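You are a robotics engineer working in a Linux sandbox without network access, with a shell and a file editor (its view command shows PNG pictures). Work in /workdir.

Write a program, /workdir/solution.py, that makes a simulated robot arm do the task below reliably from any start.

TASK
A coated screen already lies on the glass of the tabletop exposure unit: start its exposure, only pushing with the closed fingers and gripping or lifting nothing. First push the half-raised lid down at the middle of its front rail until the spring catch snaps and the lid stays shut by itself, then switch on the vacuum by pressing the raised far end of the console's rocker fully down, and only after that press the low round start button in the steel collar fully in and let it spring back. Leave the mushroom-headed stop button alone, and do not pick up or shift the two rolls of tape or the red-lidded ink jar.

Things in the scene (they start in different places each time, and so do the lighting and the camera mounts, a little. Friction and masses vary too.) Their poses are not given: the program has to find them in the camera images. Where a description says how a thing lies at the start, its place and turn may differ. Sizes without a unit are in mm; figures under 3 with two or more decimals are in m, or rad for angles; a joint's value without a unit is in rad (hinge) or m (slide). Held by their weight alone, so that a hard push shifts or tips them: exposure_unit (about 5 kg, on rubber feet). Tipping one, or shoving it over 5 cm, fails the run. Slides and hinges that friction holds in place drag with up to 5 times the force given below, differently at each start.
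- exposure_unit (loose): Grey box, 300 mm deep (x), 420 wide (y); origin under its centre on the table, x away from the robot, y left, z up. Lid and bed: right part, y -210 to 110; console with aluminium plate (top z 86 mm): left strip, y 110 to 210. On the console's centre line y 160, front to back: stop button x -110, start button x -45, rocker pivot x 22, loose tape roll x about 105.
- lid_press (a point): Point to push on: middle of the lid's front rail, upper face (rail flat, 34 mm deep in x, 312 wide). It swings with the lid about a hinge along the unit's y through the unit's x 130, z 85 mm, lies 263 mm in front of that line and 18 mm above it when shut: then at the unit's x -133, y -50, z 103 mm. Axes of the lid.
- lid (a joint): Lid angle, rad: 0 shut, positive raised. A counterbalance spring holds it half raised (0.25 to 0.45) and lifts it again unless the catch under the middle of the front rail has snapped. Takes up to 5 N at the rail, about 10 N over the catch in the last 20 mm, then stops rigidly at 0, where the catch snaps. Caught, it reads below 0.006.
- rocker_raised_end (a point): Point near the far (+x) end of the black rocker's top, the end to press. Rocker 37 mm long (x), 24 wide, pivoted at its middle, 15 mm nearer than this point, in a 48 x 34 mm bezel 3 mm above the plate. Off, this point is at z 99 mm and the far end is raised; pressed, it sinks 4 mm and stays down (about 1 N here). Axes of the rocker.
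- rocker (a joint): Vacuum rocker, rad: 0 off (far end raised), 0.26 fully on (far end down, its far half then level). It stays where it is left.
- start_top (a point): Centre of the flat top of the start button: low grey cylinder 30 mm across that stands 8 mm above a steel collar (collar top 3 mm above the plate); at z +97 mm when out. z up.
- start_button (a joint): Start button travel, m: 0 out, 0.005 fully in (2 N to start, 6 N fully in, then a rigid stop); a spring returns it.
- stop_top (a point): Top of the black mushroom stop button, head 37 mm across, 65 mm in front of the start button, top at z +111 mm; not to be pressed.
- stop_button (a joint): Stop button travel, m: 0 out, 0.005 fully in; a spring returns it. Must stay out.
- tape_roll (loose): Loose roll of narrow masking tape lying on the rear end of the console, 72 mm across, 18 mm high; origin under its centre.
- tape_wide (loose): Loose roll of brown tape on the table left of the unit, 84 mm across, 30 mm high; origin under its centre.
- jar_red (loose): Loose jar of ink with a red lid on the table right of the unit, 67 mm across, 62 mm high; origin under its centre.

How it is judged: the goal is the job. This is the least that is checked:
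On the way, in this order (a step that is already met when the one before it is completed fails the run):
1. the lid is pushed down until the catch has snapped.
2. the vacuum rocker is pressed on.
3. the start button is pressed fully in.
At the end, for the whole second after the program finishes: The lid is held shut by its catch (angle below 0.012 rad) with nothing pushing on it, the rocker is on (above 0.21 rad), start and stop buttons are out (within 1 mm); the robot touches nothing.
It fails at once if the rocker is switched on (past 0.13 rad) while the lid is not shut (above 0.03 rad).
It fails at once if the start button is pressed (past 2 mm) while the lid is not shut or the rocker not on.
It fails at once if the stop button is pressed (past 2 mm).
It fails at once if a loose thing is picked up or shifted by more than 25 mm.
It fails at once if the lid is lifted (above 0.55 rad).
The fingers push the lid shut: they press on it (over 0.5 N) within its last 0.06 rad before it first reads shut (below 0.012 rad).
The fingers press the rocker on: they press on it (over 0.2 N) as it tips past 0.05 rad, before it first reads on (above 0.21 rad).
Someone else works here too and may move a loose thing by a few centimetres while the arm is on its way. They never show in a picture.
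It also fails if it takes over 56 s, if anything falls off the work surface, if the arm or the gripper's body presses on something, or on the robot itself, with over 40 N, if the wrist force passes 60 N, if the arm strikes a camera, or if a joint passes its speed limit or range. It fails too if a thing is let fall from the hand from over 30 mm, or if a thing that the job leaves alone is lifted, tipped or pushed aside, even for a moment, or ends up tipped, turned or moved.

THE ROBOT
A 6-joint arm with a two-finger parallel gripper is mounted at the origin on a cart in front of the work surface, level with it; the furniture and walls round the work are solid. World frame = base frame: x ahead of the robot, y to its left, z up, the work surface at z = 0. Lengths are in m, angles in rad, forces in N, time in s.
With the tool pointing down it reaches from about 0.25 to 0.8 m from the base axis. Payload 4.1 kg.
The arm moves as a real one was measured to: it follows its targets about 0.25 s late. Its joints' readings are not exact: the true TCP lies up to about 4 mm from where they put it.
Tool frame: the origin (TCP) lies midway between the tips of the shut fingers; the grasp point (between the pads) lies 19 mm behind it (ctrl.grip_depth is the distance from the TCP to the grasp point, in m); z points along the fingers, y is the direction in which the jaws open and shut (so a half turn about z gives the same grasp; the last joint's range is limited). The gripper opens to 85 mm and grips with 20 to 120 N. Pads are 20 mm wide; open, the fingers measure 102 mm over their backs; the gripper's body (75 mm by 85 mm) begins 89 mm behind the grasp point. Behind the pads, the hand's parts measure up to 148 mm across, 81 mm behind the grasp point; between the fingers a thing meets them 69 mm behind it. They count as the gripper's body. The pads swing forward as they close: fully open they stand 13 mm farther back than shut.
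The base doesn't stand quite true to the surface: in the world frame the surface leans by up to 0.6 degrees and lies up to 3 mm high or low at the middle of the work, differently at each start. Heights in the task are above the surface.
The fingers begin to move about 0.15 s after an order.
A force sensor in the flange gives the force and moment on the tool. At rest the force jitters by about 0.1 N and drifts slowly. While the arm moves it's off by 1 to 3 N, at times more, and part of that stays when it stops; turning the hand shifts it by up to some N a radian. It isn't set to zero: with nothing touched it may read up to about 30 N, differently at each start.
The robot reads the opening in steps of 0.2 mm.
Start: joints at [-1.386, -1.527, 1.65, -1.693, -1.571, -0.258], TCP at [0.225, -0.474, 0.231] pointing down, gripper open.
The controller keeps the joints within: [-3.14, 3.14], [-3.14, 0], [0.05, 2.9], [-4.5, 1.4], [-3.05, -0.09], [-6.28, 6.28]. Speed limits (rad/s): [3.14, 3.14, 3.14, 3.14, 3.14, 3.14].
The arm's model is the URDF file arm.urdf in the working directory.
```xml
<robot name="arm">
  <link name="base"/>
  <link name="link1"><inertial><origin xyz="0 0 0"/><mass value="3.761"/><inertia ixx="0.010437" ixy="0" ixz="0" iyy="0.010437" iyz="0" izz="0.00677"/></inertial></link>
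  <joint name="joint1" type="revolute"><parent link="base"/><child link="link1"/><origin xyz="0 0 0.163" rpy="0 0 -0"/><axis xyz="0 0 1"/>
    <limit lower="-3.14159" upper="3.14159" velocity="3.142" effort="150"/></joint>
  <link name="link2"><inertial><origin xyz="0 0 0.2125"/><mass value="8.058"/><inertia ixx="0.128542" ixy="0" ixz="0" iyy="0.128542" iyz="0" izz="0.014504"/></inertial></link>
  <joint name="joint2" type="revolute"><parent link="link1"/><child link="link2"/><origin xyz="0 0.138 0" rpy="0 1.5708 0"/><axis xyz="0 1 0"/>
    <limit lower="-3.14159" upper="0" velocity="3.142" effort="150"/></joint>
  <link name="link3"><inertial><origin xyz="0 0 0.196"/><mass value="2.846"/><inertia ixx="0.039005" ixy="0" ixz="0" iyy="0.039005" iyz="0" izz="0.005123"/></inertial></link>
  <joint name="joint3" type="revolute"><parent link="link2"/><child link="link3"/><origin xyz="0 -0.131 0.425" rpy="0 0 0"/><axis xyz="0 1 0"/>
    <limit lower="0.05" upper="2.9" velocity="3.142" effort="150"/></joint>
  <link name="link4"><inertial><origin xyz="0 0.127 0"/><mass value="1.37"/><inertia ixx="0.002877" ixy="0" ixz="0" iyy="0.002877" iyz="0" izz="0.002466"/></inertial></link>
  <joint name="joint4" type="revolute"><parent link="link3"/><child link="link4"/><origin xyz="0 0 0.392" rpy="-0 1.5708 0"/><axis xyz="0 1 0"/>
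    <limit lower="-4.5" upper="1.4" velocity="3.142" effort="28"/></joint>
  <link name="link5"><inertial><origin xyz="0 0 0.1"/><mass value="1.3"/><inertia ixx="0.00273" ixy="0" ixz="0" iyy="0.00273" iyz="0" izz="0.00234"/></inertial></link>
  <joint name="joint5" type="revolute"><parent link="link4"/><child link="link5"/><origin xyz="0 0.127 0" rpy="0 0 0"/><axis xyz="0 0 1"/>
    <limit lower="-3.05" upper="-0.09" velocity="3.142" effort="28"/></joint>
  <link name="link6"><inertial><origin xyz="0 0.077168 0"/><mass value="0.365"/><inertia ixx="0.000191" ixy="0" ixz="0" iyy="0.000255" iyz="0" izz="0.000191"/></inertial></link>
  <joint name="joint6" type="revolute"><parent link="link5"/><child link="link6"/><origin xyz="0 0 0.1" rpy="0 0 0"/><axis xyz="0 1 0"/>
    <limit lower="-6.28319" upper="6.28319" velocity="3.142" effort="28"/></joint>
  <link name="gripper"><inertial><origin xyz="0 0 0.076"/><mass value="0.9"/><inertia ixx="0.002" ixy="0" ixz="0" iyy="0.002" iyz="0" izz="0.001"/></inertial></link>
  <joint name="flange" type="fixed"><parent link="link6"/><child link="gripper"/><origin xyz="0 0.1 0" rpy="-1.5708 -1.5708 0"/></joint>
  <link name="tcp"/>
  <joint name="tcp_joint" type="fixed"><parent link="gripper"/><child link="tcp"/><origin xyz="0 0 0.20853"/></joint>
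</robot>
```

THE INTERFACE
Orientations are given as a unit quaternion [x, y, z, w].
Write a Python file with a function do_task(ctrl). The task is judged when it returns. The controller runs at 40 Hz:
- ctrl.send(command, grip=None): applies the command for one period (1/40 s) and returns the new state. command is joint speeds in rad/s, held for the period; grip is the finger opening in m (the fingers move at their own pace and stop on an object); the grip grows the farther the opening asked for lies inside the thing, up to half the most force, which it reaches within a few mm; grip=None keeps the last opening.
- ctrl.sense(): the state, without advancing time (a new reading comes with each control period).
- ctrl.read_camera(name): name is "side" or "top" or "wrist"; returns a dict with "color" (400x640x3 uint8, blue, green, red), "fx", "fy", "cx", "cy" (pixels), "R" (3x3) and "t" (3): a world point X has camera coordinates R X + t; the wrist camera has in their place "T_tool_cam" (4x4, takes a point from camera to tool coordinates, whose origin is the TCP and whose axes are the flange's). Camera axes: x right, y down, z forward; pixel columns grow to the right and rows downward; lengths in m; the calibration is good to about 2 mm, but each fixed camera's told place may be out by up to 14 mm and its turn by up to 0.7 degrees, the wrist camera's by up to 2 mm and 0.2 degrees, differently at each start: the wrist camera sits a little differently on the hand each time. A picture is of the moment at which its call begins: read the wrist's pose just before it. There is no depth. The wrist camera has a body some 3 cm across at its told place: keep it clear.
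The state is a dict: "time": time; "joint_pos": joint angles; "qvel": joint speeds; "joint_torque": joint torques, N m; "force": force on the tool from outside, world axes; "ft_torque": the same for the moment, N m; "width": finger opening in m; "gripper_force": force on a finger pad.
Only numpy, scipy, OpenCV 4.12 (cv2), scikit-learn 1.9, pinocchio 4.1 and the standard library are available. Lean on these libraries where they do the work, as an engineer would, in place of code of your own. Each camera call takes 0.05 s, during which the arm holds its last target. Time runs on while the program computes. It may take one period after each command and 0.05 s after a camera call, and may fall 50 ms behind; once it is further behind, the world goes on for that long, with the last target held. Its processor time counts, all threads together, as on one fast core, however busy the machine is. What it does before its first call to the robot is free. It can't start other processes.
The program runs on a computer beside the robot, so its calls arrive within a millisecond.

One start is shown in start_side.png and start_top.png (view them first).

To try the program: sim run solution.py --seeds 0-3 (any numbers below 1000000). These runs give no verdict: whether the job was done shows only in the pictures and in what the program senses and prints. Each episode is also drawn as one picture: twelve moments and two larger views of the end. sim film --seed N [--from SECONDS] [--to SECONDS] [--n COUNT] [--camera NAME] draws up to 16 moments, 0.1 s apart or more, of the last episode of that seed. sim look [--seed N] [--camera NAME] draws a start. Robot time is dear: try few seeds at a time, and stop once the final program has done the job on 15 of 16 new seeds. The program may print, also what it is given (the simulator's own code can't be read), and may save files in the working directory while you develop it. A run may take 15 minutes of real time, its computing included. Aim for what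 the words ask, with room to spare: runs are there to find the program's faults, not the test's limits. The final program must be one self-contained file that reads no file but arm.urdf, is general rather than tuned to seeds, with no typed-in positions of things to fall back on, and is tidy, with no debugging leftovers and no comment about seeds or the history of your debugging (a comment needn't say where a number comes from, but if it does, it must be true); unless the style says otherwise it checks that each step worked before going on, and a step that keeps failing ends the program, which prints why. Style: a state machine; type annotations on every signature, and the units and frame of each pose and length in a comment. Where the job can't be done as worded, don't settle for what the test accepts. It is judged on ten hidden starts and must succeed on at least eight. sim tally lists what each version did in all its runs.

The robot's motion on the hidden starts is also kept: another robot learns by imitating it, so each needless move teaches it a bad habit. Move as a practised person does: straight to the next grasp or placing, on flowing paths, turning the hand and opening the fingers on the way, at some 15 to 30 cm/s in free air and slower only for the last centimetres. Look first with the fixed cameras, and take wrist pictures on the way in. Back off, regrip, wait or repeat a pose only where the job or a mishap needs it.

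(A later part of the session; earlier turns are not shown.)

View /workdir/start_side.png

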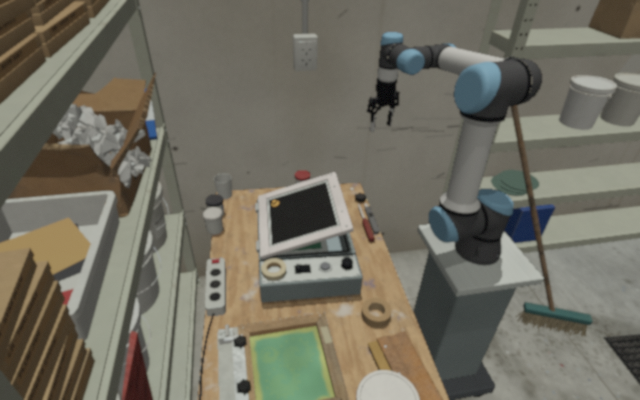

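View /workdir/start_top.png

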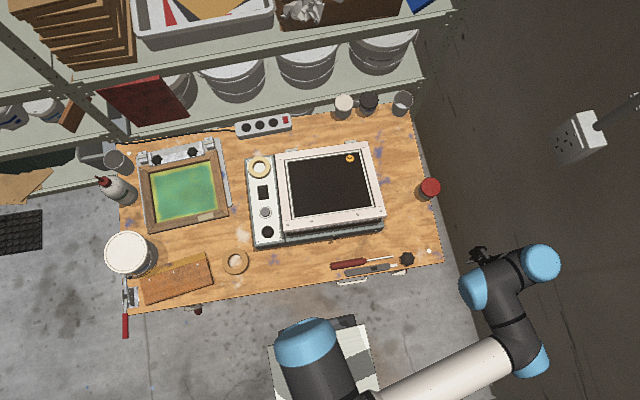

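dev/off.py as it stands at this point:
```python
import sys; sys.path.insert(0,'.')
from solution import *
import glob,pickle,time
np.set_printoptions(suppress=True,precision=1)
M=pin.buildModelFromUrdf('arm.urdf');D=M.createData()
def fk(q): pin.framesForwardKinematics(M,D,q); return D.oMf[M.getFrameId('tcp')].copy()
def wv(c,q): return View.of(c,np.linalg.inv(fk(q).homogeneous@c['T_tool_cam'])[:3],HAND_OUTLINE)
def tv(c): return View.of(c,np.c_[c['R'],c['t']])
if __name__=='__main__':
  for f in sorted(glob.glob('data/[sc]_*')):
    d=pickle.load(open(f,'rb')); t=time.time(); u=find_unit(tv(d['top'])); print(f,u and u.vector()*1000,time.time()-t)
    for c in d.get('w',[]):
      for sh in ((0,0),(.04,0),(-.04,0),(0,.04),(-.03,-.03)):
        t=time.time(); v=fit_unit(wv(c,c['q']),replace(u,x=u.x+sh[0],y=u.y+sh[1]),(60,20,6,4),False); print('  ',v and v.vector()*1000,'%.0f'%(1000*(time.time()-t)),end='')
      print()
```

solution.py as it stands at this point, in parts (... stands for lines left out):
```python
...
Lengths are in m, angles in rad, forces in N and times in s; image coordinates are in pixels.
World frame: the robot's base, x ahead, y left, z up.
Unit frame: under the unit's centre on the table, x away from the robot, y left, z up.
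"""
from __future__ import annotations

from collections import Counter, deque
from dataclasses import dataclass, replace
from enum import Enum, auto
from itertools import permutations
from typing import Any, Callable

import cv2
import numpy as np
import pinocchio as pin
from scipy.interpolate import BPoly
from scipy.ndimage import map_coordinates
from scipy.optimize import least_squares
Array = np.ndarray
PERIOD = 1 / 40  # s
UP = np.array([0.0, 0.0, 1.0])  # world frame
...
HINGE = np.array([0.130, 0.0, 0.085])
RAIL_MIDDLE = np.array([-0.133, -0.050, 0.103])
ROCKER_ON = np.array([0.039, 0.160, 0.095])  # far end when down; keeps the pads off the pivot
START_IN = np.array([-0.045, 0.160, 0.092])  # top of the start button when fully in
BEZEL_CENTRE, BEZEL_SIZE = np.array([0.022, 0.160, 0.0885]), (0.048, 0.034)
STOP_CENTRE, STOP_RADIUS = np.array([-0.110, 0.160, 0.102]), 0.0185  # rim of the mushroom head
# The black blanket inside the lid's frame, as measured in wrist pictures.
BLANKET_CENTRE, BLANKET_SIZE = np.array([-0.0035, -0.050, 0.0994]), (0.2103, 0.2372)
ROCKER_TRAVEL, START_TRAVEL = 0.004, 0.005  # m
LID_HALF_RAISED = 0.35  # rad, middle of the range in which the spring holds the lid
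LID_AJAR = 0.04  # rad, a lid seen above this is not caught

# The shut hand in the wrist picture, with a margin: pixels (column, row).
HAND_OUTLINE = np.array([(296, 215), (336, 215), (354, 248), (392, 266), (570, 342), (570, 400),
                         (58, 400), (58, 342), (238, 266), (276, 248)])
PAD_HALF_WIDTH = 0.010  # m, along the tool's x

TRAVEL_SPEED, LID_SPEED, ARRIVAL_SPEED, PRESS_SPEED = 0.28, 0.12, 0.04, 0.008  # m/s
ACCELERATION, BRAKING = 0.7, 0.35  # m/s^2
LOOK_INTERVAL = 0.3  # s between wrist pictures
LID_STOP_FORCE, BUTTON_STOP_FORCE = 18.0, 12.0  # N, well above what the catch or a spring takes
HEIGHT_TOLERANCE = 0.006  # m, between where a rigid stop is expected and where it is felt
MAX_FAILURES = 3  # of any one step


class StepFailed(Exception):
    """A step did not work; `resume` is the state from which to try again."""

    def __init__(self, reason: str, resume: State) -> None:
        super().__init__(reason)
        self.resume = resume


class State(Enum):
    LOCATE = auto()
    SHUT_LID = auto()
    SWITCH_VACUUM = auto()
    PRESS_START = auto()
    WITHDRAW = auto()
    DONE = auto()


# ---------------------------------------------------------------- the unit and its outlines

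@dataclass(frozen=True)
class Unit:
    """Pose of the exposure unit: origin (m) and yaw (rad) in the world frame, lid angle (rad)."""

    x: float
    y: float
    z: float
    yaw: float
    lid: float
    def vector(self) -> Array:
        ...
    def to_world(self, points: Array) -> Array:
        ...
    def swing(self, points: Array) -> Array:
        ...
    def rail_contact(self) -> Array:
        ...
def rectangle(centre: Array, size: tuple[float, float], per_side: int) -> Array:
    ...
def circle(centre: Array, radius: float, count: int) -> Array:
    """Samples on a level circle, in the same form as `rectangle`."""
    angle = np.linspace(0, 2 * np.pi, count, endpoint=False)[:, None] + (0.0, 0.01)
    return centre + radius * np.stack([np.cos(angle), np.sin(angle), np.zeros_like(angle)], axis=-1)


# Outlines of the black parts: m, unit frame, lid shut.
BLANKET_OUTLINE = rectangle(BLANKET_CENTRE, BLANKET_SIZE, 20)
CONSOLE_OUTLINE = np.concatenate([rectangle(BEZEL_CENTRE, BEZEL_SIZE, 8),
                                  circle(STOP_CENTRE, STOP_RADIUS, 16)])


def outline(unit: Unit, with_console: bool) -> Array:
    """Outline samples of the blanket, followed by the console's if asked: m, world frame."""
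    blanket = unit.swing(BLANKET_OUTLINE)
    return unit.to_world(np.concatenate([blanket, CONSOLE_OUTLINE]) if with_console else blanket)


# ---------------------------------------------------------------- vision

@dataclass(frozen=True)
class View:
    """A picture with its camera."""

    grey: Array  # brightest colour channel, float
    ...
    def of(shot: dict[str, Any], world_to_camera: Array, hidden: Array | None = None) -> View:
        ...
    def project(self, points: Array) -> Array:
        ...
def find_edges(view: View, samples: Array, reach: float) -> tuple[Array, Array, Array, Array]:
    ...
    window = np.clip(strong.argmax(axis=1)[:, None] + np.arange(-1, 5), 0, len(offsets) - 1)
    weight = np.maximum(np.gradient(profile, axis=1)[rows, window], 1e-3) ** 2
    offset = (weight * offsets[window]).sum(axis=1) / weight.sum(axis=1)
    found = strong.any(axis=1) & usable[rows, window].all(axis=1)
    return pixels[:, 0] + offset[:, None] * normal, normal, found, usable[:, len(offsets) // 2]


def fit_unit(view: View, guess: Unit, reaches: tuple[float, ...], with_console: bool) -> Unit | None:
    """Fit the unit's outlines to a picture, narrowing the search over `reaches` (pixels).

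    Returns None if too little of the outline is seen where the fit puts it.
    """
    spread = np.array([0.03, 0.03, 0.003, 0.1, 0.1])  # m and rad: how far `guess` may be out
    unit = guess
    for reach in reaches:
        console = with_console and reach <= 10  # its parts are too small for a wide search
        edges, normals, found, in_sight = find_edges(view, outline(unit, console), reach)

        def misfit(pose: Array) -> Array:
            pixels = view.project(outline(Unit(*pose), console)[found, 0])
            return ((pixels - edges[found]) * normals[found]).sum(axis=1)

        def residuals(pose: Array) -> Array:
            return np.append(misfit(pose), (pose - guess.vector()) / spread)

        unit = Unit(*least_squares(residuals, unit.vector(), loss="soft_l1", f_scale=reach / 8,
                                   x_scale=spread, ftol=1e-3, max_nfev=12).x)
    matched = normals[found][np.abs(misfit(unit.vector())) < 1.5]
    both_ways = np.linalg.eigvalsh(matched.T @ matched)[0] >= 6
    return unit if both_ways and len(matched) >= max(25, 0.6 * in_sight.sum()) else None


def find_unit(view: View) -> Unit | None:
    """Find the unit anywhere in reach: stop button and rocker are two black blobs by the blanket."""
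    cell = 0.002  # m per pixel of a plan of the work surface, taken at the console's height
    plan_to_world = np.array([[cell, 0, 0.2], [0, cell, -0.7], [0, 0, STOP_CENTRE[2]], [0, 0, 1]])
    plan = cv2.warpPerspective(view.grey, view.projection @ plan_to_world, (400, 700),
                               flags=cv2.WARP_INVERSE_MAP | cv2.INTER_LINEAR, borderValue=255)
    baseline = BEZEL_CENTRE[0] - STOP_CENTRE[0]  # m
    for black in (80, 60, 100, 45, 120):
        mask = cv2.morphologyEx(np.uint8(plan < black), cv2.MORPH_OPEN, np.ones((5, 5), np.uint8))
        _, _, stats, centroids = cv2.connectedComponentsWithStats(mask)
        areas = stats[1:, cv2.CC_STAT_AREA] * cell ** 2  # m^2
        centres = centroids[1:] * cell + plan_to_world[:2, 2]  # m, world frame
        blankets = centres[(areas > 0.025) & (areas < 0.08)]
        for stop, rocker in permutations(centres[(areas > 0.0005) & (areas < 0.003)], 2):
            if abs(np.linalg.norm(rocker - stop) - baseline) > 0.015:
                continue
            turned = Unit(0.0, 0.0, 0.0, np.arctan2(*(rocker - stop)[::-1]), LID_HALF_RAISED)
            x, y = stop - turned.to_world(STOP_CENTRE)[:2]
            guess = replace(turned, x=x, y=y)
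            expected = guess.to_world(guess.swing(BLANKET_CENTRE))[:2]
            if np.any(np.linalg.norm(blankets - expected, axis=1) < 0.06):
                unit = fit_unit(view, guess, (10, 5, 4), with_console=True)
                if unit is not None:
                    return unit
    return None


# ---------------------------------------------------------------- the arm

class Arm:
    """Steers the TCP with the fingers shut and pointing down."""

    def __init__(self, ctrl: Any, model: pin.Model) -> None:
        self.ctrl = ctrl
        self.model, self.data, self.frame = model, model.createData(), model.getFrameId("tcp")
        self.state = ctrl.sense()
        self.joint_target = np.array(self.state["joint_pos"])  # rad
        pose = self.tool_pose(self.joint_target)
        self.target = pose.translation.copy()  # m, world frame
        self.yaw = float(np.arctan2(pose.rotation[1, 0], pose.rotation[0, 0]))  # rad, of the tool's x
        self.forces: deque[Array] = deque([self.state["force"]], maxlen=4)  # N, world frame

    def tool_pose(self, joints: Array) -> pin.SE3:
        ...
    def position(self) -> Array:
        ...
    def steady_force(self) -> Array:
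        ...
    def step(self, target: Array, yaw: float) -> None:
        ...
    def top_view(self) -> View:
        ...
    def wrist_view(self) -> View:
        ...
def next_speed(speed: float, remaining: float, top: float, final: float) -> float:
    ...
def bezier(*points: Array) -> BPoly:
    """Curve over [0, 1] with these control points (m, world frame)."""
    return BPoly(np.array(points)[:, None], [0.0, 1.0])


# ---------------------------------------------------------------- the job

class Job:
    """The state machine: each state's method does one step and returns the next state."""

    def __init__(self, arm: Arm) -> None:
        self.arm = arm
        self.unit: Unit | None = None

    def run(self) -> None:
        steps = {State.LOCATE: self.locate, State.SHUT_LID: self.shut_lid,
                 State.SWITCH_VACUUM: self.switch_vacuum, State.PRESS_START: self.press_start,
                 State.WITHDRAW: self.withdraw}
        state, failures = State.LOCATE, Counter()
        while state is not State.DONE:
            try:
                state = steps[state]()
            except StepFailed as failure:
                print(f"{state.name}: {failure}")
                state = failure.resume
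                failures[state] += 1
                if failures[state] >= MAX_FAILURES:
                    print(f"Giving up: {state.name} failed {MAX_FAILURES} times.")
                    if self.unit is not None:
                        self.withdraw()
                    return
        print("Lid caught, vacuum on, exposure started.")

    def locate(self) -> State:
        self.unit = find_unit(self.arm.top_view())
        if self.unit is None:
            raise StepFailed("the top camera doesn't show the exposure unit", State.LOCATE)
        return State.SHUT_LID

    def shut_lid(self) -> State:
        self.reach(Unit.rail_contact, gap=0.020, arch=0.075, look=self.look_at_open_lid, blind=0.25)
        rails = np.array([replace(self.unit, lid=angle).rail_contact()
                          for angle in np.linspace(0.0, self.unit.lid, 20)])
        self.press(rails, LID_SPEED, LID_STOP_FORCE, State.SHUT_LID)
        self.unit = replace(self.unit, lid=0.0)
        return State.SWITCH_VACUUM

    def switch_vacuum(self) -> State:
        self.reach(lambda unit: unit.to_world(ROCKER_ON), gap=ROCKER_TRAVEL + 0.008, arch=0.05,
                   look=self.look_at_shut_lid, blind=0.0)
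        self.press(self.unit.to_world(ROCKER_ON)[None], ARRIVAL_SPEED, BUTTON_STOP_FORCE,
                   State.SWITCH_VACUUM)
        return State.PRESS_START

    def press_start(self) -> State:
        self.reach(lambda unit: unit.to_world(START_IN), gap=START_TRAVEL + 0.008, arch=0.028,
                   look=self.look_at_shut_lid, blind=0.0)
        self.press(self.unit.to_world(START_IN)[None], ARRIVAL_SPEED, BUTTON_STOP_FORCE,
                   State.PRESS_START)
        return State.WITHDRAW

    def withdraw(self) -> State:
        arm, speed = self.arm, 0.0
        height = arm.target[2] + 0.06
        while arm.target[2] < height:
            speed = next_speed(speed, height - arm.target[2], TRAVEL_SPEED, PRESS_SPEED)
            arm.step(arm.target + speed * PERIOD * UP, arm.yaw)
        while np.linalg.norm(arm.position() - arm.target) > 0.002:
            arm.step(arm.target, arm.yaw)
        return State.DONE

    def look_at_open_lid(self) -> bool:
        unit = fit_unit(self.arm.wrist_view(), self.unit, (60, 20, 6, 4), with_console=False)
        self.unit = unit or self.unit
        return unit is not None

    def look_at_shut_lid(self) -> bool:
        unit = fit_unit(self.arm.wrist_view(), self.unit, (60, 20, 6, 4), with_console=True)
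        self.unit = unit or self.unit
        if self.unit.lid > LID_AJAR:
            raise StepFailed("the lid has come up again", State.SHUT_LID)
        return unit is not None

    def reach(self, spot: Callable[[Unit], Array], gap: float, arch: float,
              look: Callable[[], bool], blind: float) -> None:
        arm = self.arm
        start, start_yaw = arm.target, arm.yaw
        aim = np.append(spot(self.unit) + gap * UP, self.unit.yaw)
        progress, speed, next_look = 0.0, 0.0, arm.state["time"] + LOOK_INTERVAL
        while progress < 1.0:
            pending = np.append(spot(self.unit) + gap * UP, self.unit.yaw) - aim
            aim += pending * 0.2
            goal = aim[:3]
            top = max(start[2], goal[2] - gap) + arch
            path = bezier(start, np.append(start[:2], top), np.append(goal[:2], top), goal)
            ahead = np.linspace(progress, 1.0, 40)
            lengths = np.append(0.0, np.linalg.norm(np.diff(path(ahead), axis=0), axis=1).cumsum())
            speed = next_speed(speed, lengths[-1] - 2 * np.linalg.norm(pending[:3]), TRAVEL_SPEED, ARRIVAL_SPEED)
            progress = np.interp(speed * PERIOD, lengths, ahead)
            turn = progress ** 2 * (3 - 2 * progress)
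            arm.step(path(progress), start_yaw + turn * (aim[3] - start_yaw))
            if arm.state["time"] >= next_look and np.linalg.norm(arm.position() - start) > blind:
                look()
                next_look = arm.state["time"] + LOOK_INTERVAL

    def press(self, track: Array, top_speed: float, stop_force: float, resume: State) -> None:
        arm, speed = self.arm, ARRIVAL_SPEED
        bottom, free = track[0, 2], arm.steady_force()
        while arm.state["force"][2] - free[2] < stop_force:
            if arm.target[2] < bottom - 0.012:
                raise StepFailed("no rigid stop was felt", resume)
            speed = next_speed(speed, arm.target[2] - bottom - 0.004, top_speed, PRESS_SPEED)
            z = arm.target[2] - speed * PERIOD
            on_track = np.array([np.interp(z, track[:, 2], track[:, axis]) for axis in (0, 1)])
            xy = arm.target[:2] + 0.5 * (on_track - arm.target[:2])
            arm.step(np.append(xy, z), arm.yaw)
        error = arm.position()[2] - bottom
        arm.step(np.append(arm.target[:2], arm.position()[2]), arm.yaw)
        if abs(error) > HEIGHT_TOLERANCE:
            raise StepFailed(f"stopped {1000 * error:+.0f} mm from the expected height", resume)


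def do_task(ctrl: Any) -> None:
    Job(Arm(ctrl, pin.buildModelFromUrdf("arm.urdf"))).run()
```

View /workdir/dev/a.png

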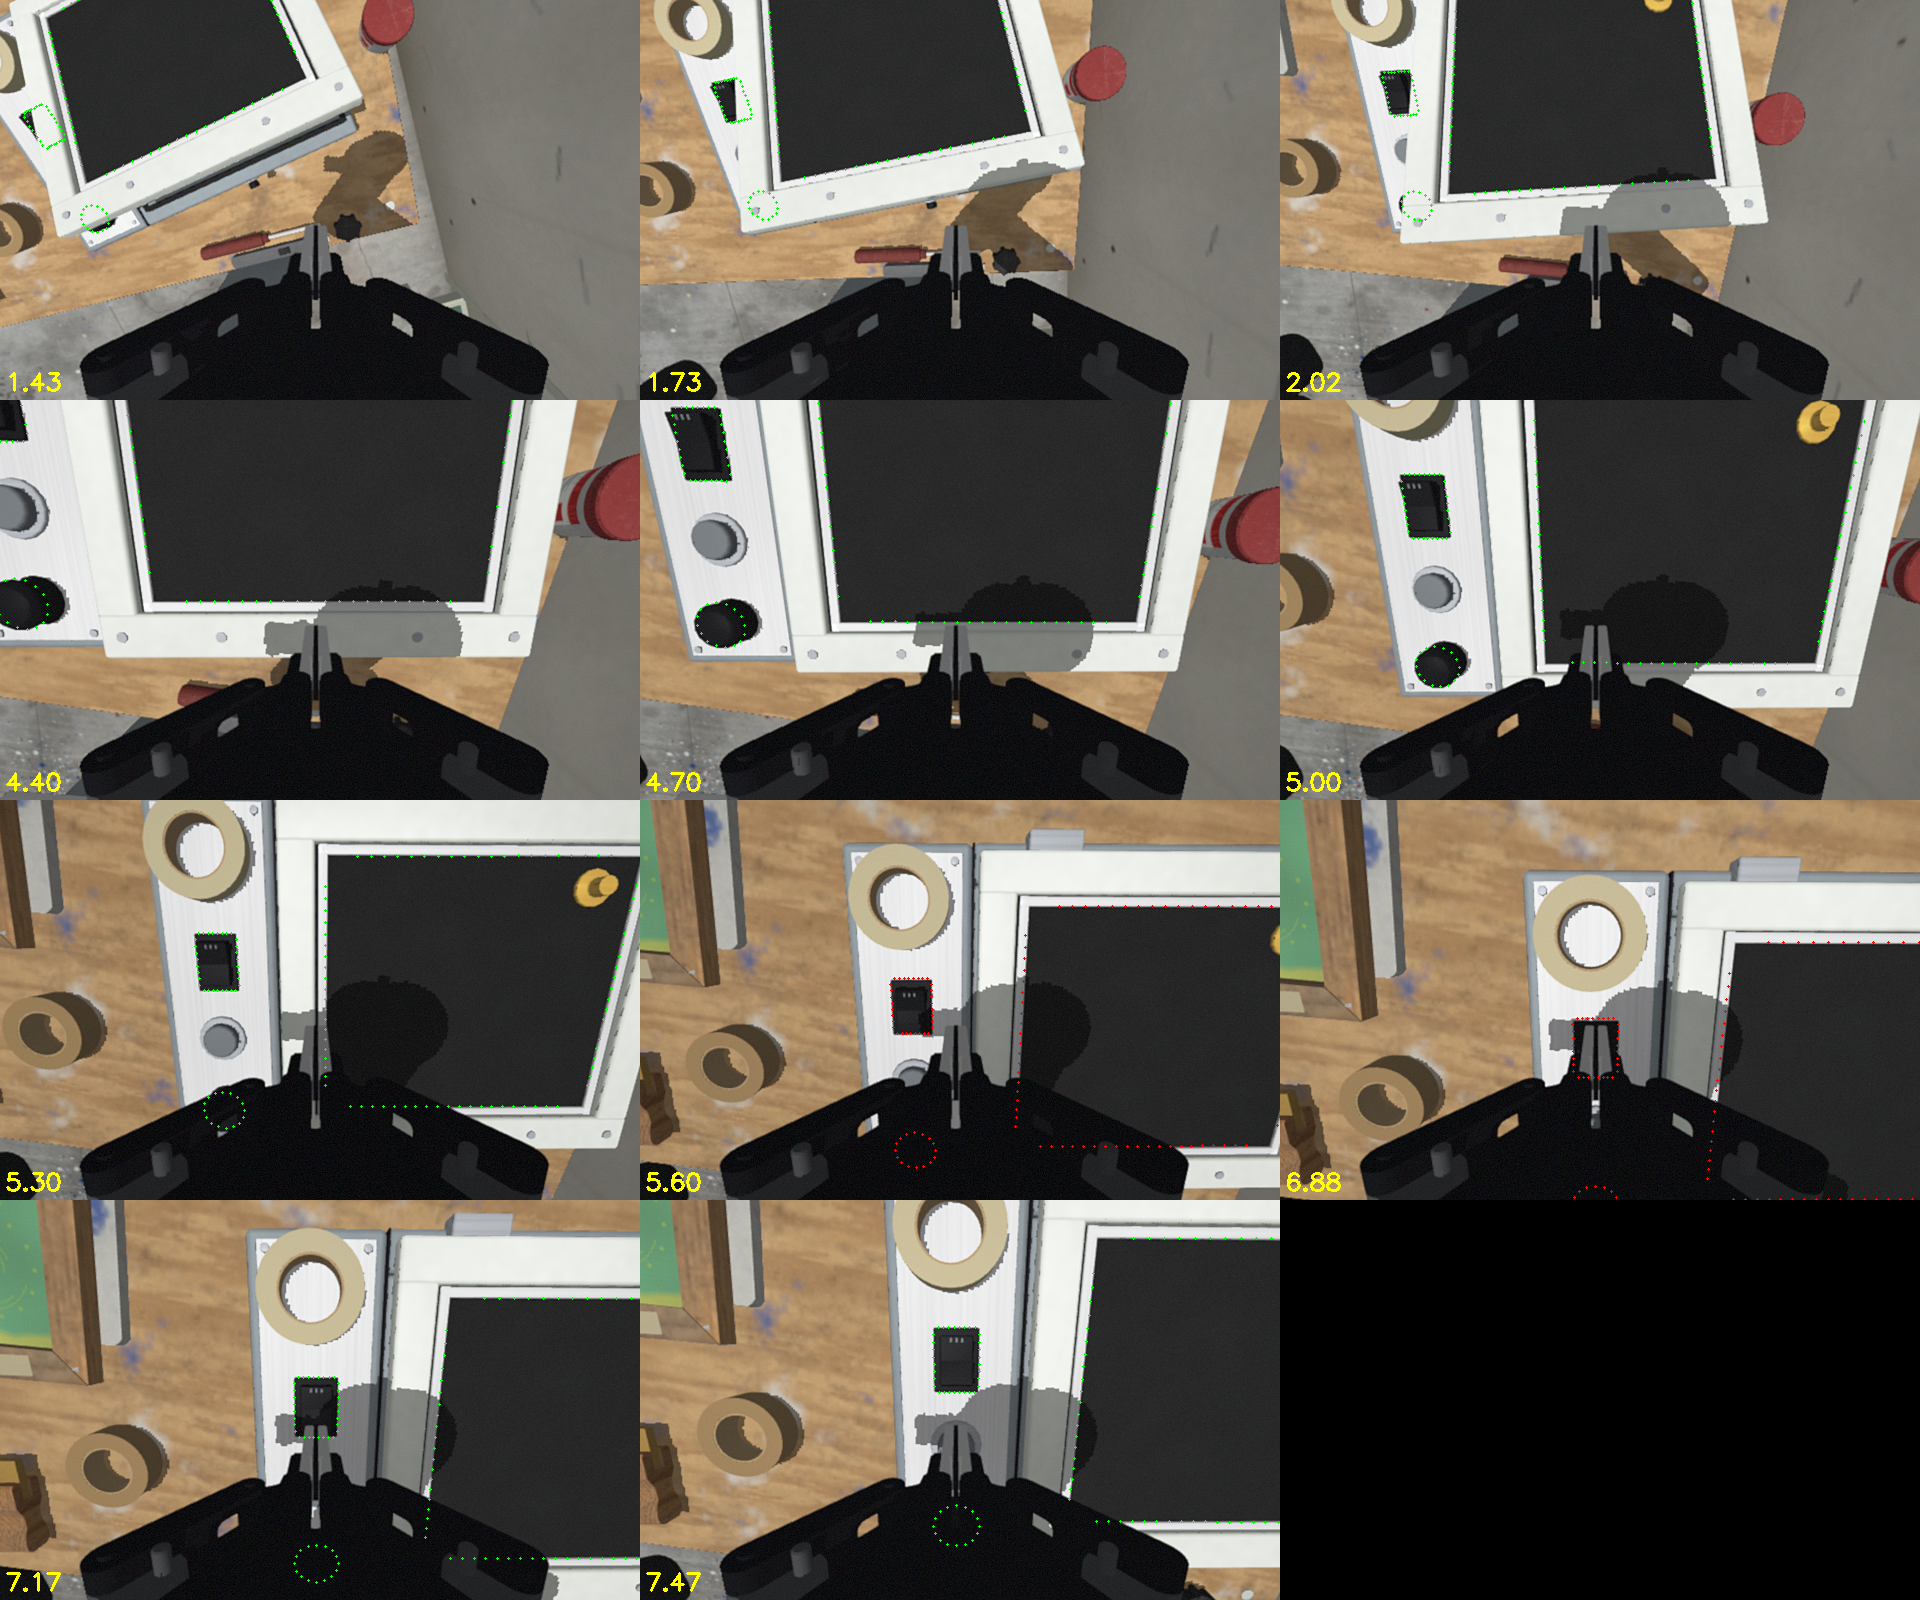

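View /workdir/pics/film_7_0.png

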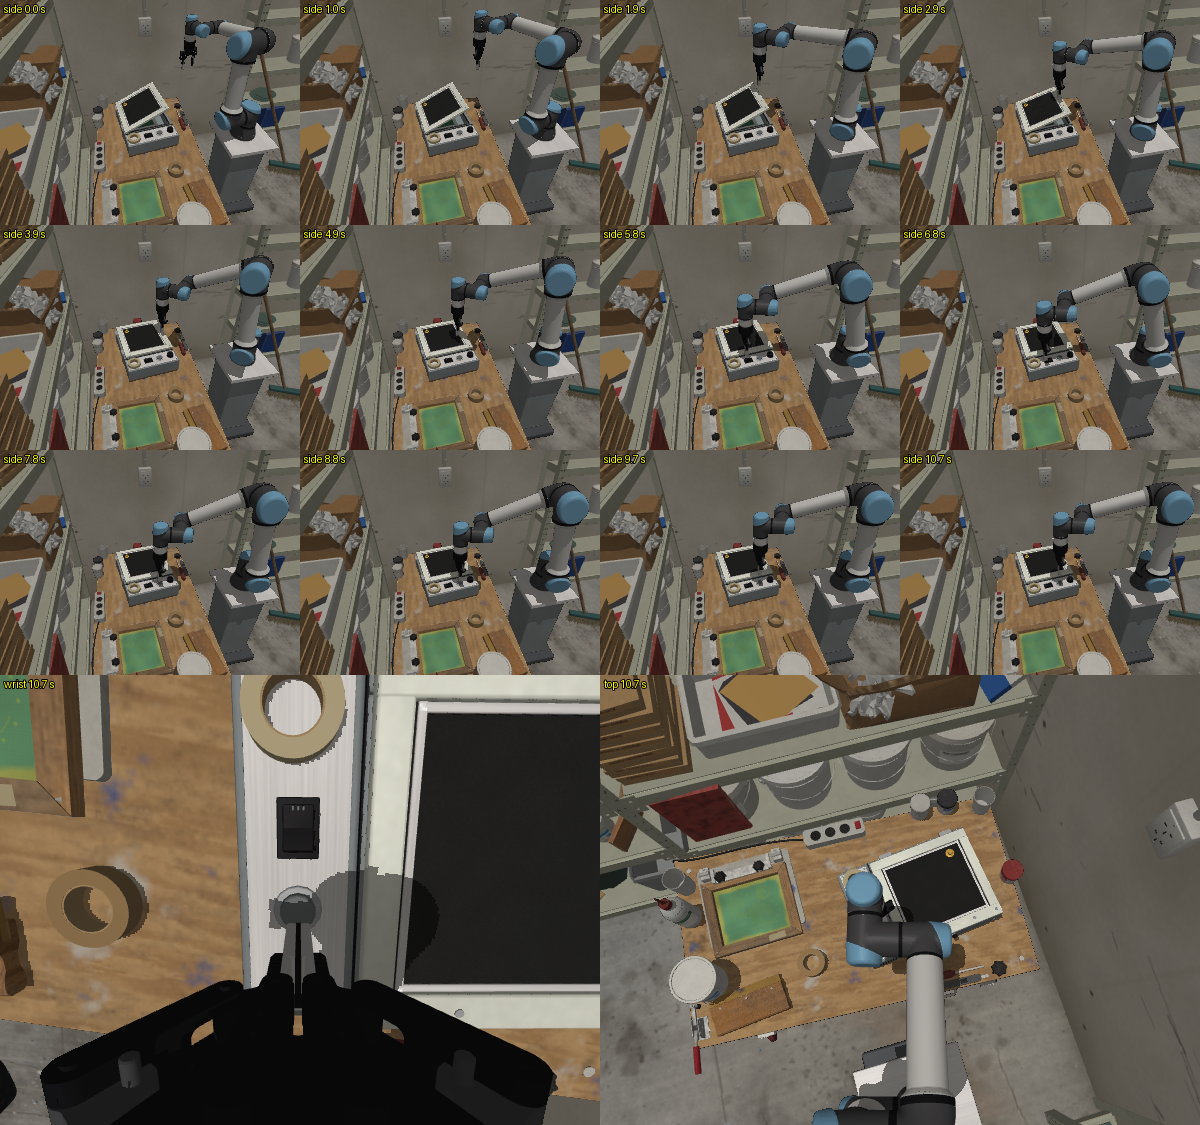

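```bash
cd /workdir; cat > dev/dbg.py <<'E'
from off import *
d=pickle.load(open(sorted(glob.glob('data/r_*'))[-1],'rb'))
ims=[]
for i,g,u in d['f'][4:]:
    n,s,c=d['c'][i]; v=wv(c,s['joint_pos']); U=Unit(*(g if u is None else u))
    if u is None:
      for reach in (60,20,6):
        im=c['color'].copy(); e,nn,f,ins=find_edges(v,outline(U,reach<10),reach)
        for p,k in zip(e[f],ins[f]): cv2.circle(im,tuple(np.round(p).astype(int)),2,(0,255,0) if k else (0,0,255),-1)
        ims.append(im)
      print(((v.project(outline(U,True)[:,0])-e)*nn).sum(1)[f],ins.sum())
cv2.imwrite('dev/a.png',np.vstack([np.hstack(ims[i:i+3]) for i in range(0,len(ims),3)]))
ims=[]
for i,g,u in d['f'][6:]:
    n,s,c=d['c'][i]; v=wv(c,s['joint_pos']); U=Unit(*(g if u is None else u))
    X,Y=np.meshgrid(np.arange(.055,-.01,-.0002),np.arange(.185,.135,-.0002),indexing='ij')
    p=v.project(U.to_world(np.stack([X,Y,0*X+.095],-1))).astype(np.float32)
    ims.append(cv2.convertScaleAbs(cv2.remap(c['color'],p,None,cv2.INTER_CUBIC),alpha=2))
cv2.imwrite('dev/b.png',np.hstack(ims))
E
python dev/dbg.py
```

View /workdir/dev/a.png

View /workdir/dev/b.png

```text
[ 1.1  1.2  1.1  1.   0.8  0.6  0.6  0.5  0.5  0.3  0.3  0.3  0.3  0.2
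  0.2  0.1  0.1  0.   1.7  1.5  1.5  1.5  1.5  1.6  1.4  1.5  1.4  1.4
  1.4  1.2 -1.6 -1.5 -1.4 -1.3  0.2 -0.1 -0.  -0.8 -0.  -0.2  1.3  1.4
  1.4  1.4  1.3  1.3  1.3  1.4 -0.1 -0.2  0.1 -0.1 -0.3 -0.  -0.2 -0.3
 -1.4 -1.5 -1.5 -1.4 -1.5 -1.4] 63
[1.4 1.4 1.4 1.4 1.4 1.4 1.3 1.3 1.3 1.3 0.9 2.3 2.3 2.3 2.3 2.3 2.2 2.3
 2.2 2.1 2. ] 27
```

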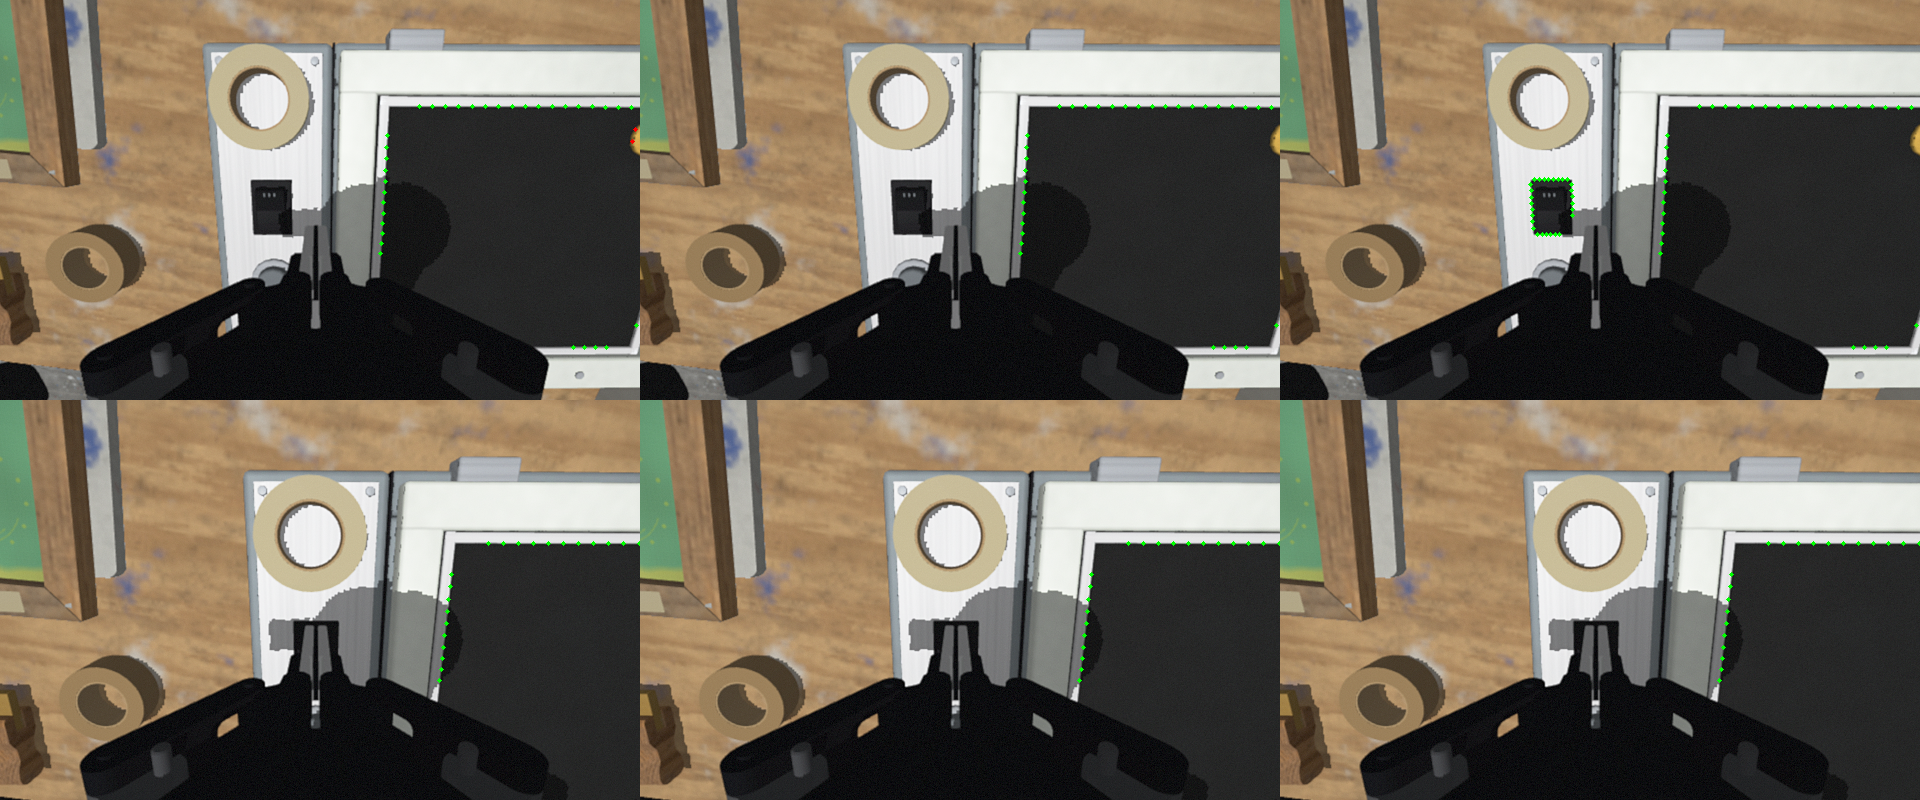

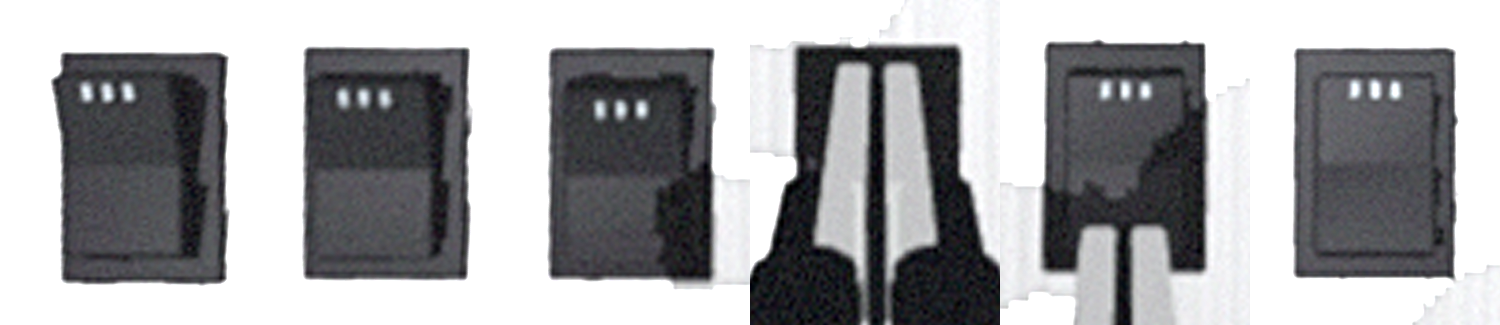

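```bash
cd /workdir; python - <<'E'
s=open('solution.py').read()
def rep(a,b):
    global s
    assert s.count(a)==1,a
    s=s.replace(a,b)
def between(a,b,new):
    global s
    i=s.index(a); j=s.index(b,i); s=s[:i]+new+s[j:]
rep("from dataclasses import dataclass, replace","from dataclasses import astuple, dataclass, replace")
between("ROCKER_TRAVEL, START_TRAVEL","LID_HALF_RAISED =","""ROCKER_MARKS_X = 0.0356  # the white marks on the rocker lie beyond this only when it is on
ROCKER_TRAVEL, START_TRAVEL = 0.004, 0.005  # m
""")
between("TRAVEL_SPEED, LID","class StepFailed",'''TRAVEL_SPEED, LID_SPEED, ARRIVAL_SPEED, PRESS_SPEED = 0.28, 0.12, 0.05, 0.008  # m/s
ACCELERATION, BRAKING = 0.7, 0.35  # m/s^2
HOVER = 0.008  # m above first contact, where a reach hands over to a push
CREEP = 0.005  # m above a rigid stop, from where a push goes at PRESS_SPEED
LOOK_INTERVAL, LOOK_RANGE = 0.3, 0.26  # s between wrist pictures; m from the goal, for the first
LID_STOP_FORCE, BUTTON_STOP_FORCE = 18.0, 14.0  # N, well above what the catch or a spring takes
JAM_FORCE = 30.0  # N, ends a push at any height
SEEN_TOLERANCE, FELT_TOLERANCE = 0.006, 0.0025  # m, on heights known from pictures and from touch
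MAX_FAILURES = 3  # of any one step


class State(Enum):
    LOCATE = auto()
    SHUT_LID = auto()
    SWITCH_VACUUM = auto()
    PRESS_START = auto()
    WITHDRAW = auto()
    DONE = auto()


''')
between("class StepFailed","# ---------------------------------------------------------------- the unit",'''class StepFailed(Exception):
    """A step did not work; `resume` is the state to go back to, if not the same one."""

    def __init__(self, reason: str, resume: State | None = None) -> None:
        super().__init__(reason)
        self.resume = resume


''')
between('    """Pose of the exposure unit','    def swing','''    """The exposure unit: origin (m) and orientation (rad) in the world frame, lid angle (rad)."""

    x: float
    y: float
    z: float
    yaw: float
    lid: float
    roll: float = 0.0
    pitch: float = 0.0

    def to_world(self, points: Array) -> Array:
        """Points of the body, m: unit frame to world frame."""
        rotation = pin.rpy.rpyToMatrix(self.roll, self.pitch, self.yaw)
        return points @ rotation.T + (self.x, self.y, self.z)

''')
between("CONSOLE_OUTLINE =","# ---------------------------------------------------------------- vision",'''BEZEL_OUTLINE = rectangle(BEZEL_CENTRE, BEZEL_SIZE, 8)
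STOP_OUTLINE = circle(STOP_CENTRE, STOP_RADIUS, 16)  # holds only when seen from overhead


def outline(unit: Unit, console: tuple[Array, ...]) -> Array:
    """Outline samples of the blanket and the given console parts: m, world frame."""
    return unit.to_world(np.concatenate([unit.swing(BLANKET_OUTLINE), *console]))


''')
between("def fit_unit","def find_unit",'''def fit_unit(view: View, guess: Unit, reaches: tuple[float, ...],
             console: tuple[Array, ...] = ()) -> Unit | None:
    """Fit the blanket and the `console` outlines, narrowing the search over `reaches` (pixels).

    Returns None if too little of the outline is seen where the fit puts it.
    """
    prior = np.array(astuple(replace(guess, roll=0.0, pitch=0.0)))
    spread = np.array(astuple(Unit(x=0.03, y=0.03, z=0.002, yaw=0.1, lid=0.1, roll=0.003, pitch=0.003)))
    pose = np.array(astuple(guess))
    for reach in reaches:
        parts = console if reach <= 10 else ()  # they are too small for a wide search
        edges, normals, found, in_sight = find_edges(view, outline(Unit(*pose), parts), reach)

        def misfit(trial: Array) -> Array:
            pixels = view.project(outline(Unit(*trial), parts)[found, 0])
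            return ((pixels - edges[found]) * normals[found]).sum(axis=1)

        def residuals(trial: Array) -> Array:
            return np.append(misfit(trial), (trial - prior) / spread)

        pose = least_squares(residuals, pose, loss="soft_l1", f_scale=max(reach / 8, 1.0),
                             x_scale=spread, ftol=1e-3, max_nfev=10).x
    matched = normals[found][np.abs(misfit(pose)) < 2.0]
    both_ways = np.linalg.eigvalsh(matched.T @ matched)[0] >= 6
    return Unit(*pose) if both_ways and len(matched) >= max(30, 0.6 * in_sight.sum()) else None


''')
rep("(10, 5, 4), with_console=True)","(10, 5, 4), (BEZEL_OUTLINE, STOP_OUTLINE))")
rep('''    return None


# ---------------------------------------------------------------- the arm''','''    return None


def rocker_marks(view: View, unit: Unit) -> float | None:
    """Where the rocker's white marks are seen (x in m, unit frame), or None if they aren't."""
    xs = ROCKER_MARKS_X + np.linspace(-0.005, 0.005, 41)
    ys = ROCKER_ON[1] + np.linspace(-0.007, 0.007, 29)
    patch = np.stack(np.broadcast_arrays(xs[:, None], ys, ROCKER_ON[2]), axis=-1)
    pixels = view.project(unit.to_world(patch)).transpose(2, 0, 1)[::-1]
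    if not map_coordinates(view.usable, pixels, order=0).all():
        return None
    stripes = map_coordinates(view.grey, pixels, order=1).mean(axis=1)
    stripes -= stripes.min()
    if stripes.max() < 8:
        return None
    return float(np.average(xs, weights=np.maximum(stripes - stripes.max() / 2, 0.0)))


# ---------------------------------------------------------------- the arm''')
between("class Job:","def do_task",'''class Job:
    """The state machine: each state's method does one step and returns the next state."""

    def __init__(self, arm: Arm) -> None:
        self.arm = arm
        self.unit: Unit | None = None
        self.rocker_height = 0.0  # m, world frame: TCP's z on the rocker's stop, once felt

    def run(self) -> None:
        steps = {State.LOCATE: self.locate, State.SHUT_LID: self.shut_lid,
                 State.SWITCH_VACUUM: self.switch_vacuum, State.PRESS_START: self.press_start,
                 State.WITHDRAW: self.withdraw}
        state, failures = State.LOCATE, Counter()
        while state is not State.DONE:
            try:
                state = steps[state]()
            except StepFailed as failure:
                state = failure.resume or state
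                failures[state] += 1
                print(f"{state.name} failed: {failure}.")
                if failures[state] >= MAX_FAILURES:
                    print(f"Giving up after {MAX_FAILURES} tries at {state.name}.")
                    if state is not State.LOCATE:
                        self.withdraw()
                    return
        print("Lid caught, vacuum on, start button pressed.")

    # States

    def locate(self) -> State:
        self.unit = find_unit(self.arm.top_view())
        if self.unit is None:
            raise StepFailed("the top camera doesn't show the exposure unit")
        return State.SHUT_LID

    def shut_lid(self) -> State:
        """Follow the rail's arc down to the rigid stop; the next pictures tell if the catch holds."""
        self.reach(Unit.rail_contact, arch=0.075, look=self.look_at_raised_lid)
        arc = [replace(self.unit, lid=angle).rail_contact()
               for angle in np.linspace(0.0, max(self.unit.lid, LID_AJAR), 20)]
        self.push(np.array(arc), LID_SPEED, LID_STOP_FORCE, SEEN_TOLERANCE)
        self.unit = replace(self.unit, lid=0.0)
        return State.SWITCH_VACUUM

    def switch_vacuum(self) -> State:
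        self.reach(lambda unit: unit.to_world(ROCKER_ON + ROCKER_TRAVEL * UP), arch=0.055,
                   look=self.look_at_shut_lid)
        stop = self.unit.to_world(ROCKER_ON)
        self.rocker_height = self.push(stop[None], ARRIVAL_SPEED, BUTTON_STOP_FORCE, SEEN_TOLERANCE)
        return State.PRESS_START

    def press_start(self) -> State:
        """The rocker's felt height tells a button fully in from one that stuck or was missed."""
        self.reach(lambda unit: unit.to_world(START_IN + START_TRAVEL * UP), arch=0.028,
                   look=self.look_at_rocker)
        stop = self.unit.to_world(START_IN)
        stop[2] = self.rocker_height + START_IN[2] - ROCKER_ON[2]
        self.push(stop[None], ARRIVAL_SPEED, BUTTON_STOP_FORCE, FELT_TOLERANCE)
        return State.WITHDRAW

    def withdraw(self) -> State:
        arm, speed = self.arm, 0.0
        height = arm.target[2] + 0.06  # m, world frame
        while arm.target[2] < height:
            speed = next_speed(speed, height - arm.target[2], TRAVEL_SPEED, PRESS_SPEED)
            arm.step(arm.target + speed * PERIOD * UP, arm.yaw)
        for _ in range(round(0.4 / PERIOD)):  # the arm catches up with its target
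            arm.step(arm.target, arm.yaw)
        return State.DONE

    # Wrist pictures: each refines the unit's pose and says whether the unit was seen.

    def track_unit(self, view: View, console: tuple[Array, ...]) -> bool:
        unit = fit_unit(view, self.unit, (70, 30, 10, 4), console)
        self.unit = unit or self.unit
        return unit is not None

    def look_at_raised_lid(self, view: View) -> bool:
        return self.track_unit(view, ())  # the lid hides the console

    def look_at_shut_lid(self, view: View) -> bool:
        seen = self.track_unit(view, (BEZEL_OUTLINE,))
        if self.unit.lid > LID_AJAR:
            raise StepFailed("the lid came up again", State.SHUT_LID)
        return seen

    def look_at_rocker(self, view: View) -> bool:
        seen = self.look_at_shut_lid(view)
        marks = rocker_marks(view, self.unit) if seen else None
        if marks is not None and marks < ROCKER_MARKS_X:
            raise StepFailed("the rocker is still off", State.SWITCH_VACUUM)
        return seen

    # Motions

    def reach(self, contact: Callable[[Unit], Array], arch: float,
              look: Callable[[View], bool]) -> None:
        """Swing over to just above `contact` (m, world frame), turning the hand to the unit's yaw.

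        The path leaves upward and arrives downward, bowed toward a level `arch` (m) above the
        contact. It bends smoothly after the unit as the pictures on the way correct its pose.
        """
        arm = self.arm
        start, start_yaw = arm.target, arm.yaw
        aim, aim_yaw = contact(self.unit), self.unit.yaw
        progress, speed, drift = 0.0, 0.0, 0.0
        seen, next_look = False, arm.state["time"] + LOOK_INTERVAL
        while progress < 1.0 or drift > 0.004:
            aim = aim + 0.15 * (contact(self.unit) - aim)
            aim_yaw += 0.15 * (self.unit.yaw - aim_yaw)
            level = max(start[2], aim[2] + arch)
            path = bezier(start, np.append(start[:2], level), np.append(aim[:2], level),
                          aim + HOVER * UP)
            ahead = np.linspace(progress, 1.0, 40)
            lengths = np.append(0.0, np.linalg.norm(np.diff(path(ahead), axis=0), axis=1).cumsum())
            speed = next_speed(speed, lengths[-1] - 2 * drift, TRAVEL_SPEED, ARRIVAL_SPEED)
            progress = np.interp(speed * PERIOD, lengths, ahead)
            turned = progress ** 2 * (3 - 2 * progress)
            arm.step(path(progress), start_yaw + turned * (aim_yaw - start_yaw))
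            if arm.state["time"] >= next_look and np.linalg.norm(arm.position() - aim) < LOOK_RANGE:
                seen |= look(arm.wrist_view())
                next_look = arm.state["time"] + LOOK_INTERVAL
            drift = np.linalg.norm(contact(self.unit) - aim)  # m of correction still to be made
        if not seen:
            raise StepFailed("the wrist camera doesn't show the unit")

    def push(self, track: Array, top_speed: float, stop_force: float, tolerance: float) -> float:
        """Push down along `track` until a rigid stop is felt; returns the TCP's z there.

        `track` is TCP positions (m, world frame) from the expected stop upward. The stop must
        resist with `stop_force` (N) within `tolerance` (m) of its expected height.
        """
        arm, speed = self.arm, ARRIVAL_SPEED
        bottom, unloaded = track[0, 2], arm.steady_force()[2]
        while True:
            force, error = arm.state["force"][2] - unloaded, arm.position()[2] - bottom
            if force > (stop_force if error < tolerance else JAM_FORCE) or error < -tolerance:
                break
            if arm.target[2] < bottom - 0.02:
                raise StepFailed("the arm doesn't follow the push")
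            limit = top_speed if arm.position()[2] < track[-1, 2] + HOVER else ARRIVAL_SPEED
            speed = next_speed(speed, arm.target[2] - bottom - CREEP, limit, PRESS_SPEED)
            z = arm.target[2] - speed * PERIOD
            on_track = np.array([np.interp(z, track[:, 2], track[:, axis]) for axis in (0, 1)])
            arm.step(np.append((arm.target[:2] + on_track) / 2, z), arm.yaw)
        # The target is ahead of the arm; pulling it back at once keeps the force from building.
        arm.step(np.append(arm.target[:2], bottom + error), arm.yaw)
        if error >= tolerance:
            raise StepFailed(f"blocked {1000 * error:.0f} mm above the expected stop")
        if error < -tolerance:
            raise StepFailed("no rigid stop where one was expected")
        return float(bottom + error)


''')
open('solution.py','w').write(s)
w=open('dev/wrap.py').read()
w=w.replace("guess.vector()","np.array(astuple(guess))").replace("u.vector()","np.array(astuple(u))").replace("Job.press","Job.push")
w=w.replace("def do_task","""_rm=rocker_marks
def rocker_marks(v,u):
    m=_rm(v,u); print('  marks',m and round(m*1000,2)); return m
def do_task""")
open('dev/wrap.py','w').write(w)
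E
sed -i 's/u.vector()/np.array(astuple(u))/;s/v.vector()/np.array(astuple(v))/;s/(60,20,6,4),False/(70,30,10,4)/' dev/off.py; sed -i 's/u)),True)/u)),(BEZEL_OUTLINE,))/' dev/vw.py
cat > dev/re.py.txt <<'E'
E
rm dev/re.py.txt
cat > dev/replay.py <<'E'
from off import *
for f in sys.argv[1:]:
  d=pickle.load(open(f,'rb')); u=find_unit(tv(d['c'][0][2])); tl=d['s'][d['p'][0][1]-1][1]['time']; shut=False
  for n,s,c in d['c'][1:]:
    if s['time']>tl and not shut: shut=True; u=replace(u,lid=0)
    v=wv(c,s['joint_pos']); con=(BEZEL_OUTLINE,) if shut else ()
    t=time.time(); w=fit_unit(v,u,(70,30,10,4),con); t=time.time()-t
    r=''
    for a in np.arange(8)*np.pi/4:
        z=fit_unit(v,replace(u,x=u.x+.045*np.cos(a),y=u.y+.045*np.sin(a),yaw=u.yaw+.1*np.cos(3*a)),(70,30,10,4),con)
        r+=' -' if z is None else ' %.0f'%(1000*np.linalg.norm(z.to_world(ROCKER_ON)-(w or u).to_world(ROCKER_ON)))
    u=w or u; m=rocker_marks(v,u) if shut else None
    print('%.2f'%s['time'],w and np.array(astuple(w))*1000,u.to_world(ROCKER_ON)*1000,m and round(m*1000,1),'%.0fms'%(t*1000),r)
E
python dev/replay.py data/r_*
```

```text
1.43 [ 594.6 -168.2    3.9  102.5  411.4    1.3   -0.5] [617.   -5.1  99.1] None 11ms  0 0 0 0 0 0 0 0
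1.73 [ 593.9 -167.7    3.5  103.4  408.     0.3    0.1] [616.2  -4.5  98.5] None 10ms  0 0 0 0 0 0 0 0
2.02 [ 592.8 -167.4    2.4  105.8  411.3    0.3    0.3] [614.7  -4.2  97.4] None 14ms  0 0 0 0 0 0 0 0
4.40 [ 593.5 -168.     2.9  102.9   -2.7    1.8    0.4] [615.9  -5.   98.1] None 10ms  0 0 0 0 0 0 0 0
4.70 [ 592.9 -167.4    3.   103.5   -3.8    9.     0.7] [615.4  -5.1  99.4] 37.8 11ms  0 0 0 0 0 0 0 0
5.00 [ 592.  -166.8    2.4  102.9   -3.5    9.9    1.2] [614.6  -4.6  98.9] 36.4 15ms  0 0 0 0 0 0 0 0
5.30 [ 591.7 -166.1    1.7  105.     1.5   12.5   -0.4] [613.8  -4.1  98.7] 35.3 19ms  0 0 0 0 0 0 0 0
5.60 None [613.8  -4.1  98.7] 33.4 17ms  1 1 1 1 1 1 1 1
6.88 None [613.8  -4.1  98.7] None 10ms  - - - - - - - -
7.17 [ 590.7 -167.4    3.2  107.4   -6.6    1.2   -0.6] [612.3  -4.2  98.4] 36.9 12ms  0 0 0 0 0 0 0 0
7.47 [ 590.6 -167.7    2.7  105.6   -4.     1.9   -0.5] [612.5  -4.7  98. ] 37.1 10ms  0 0 0 0 0 0 0 0
```

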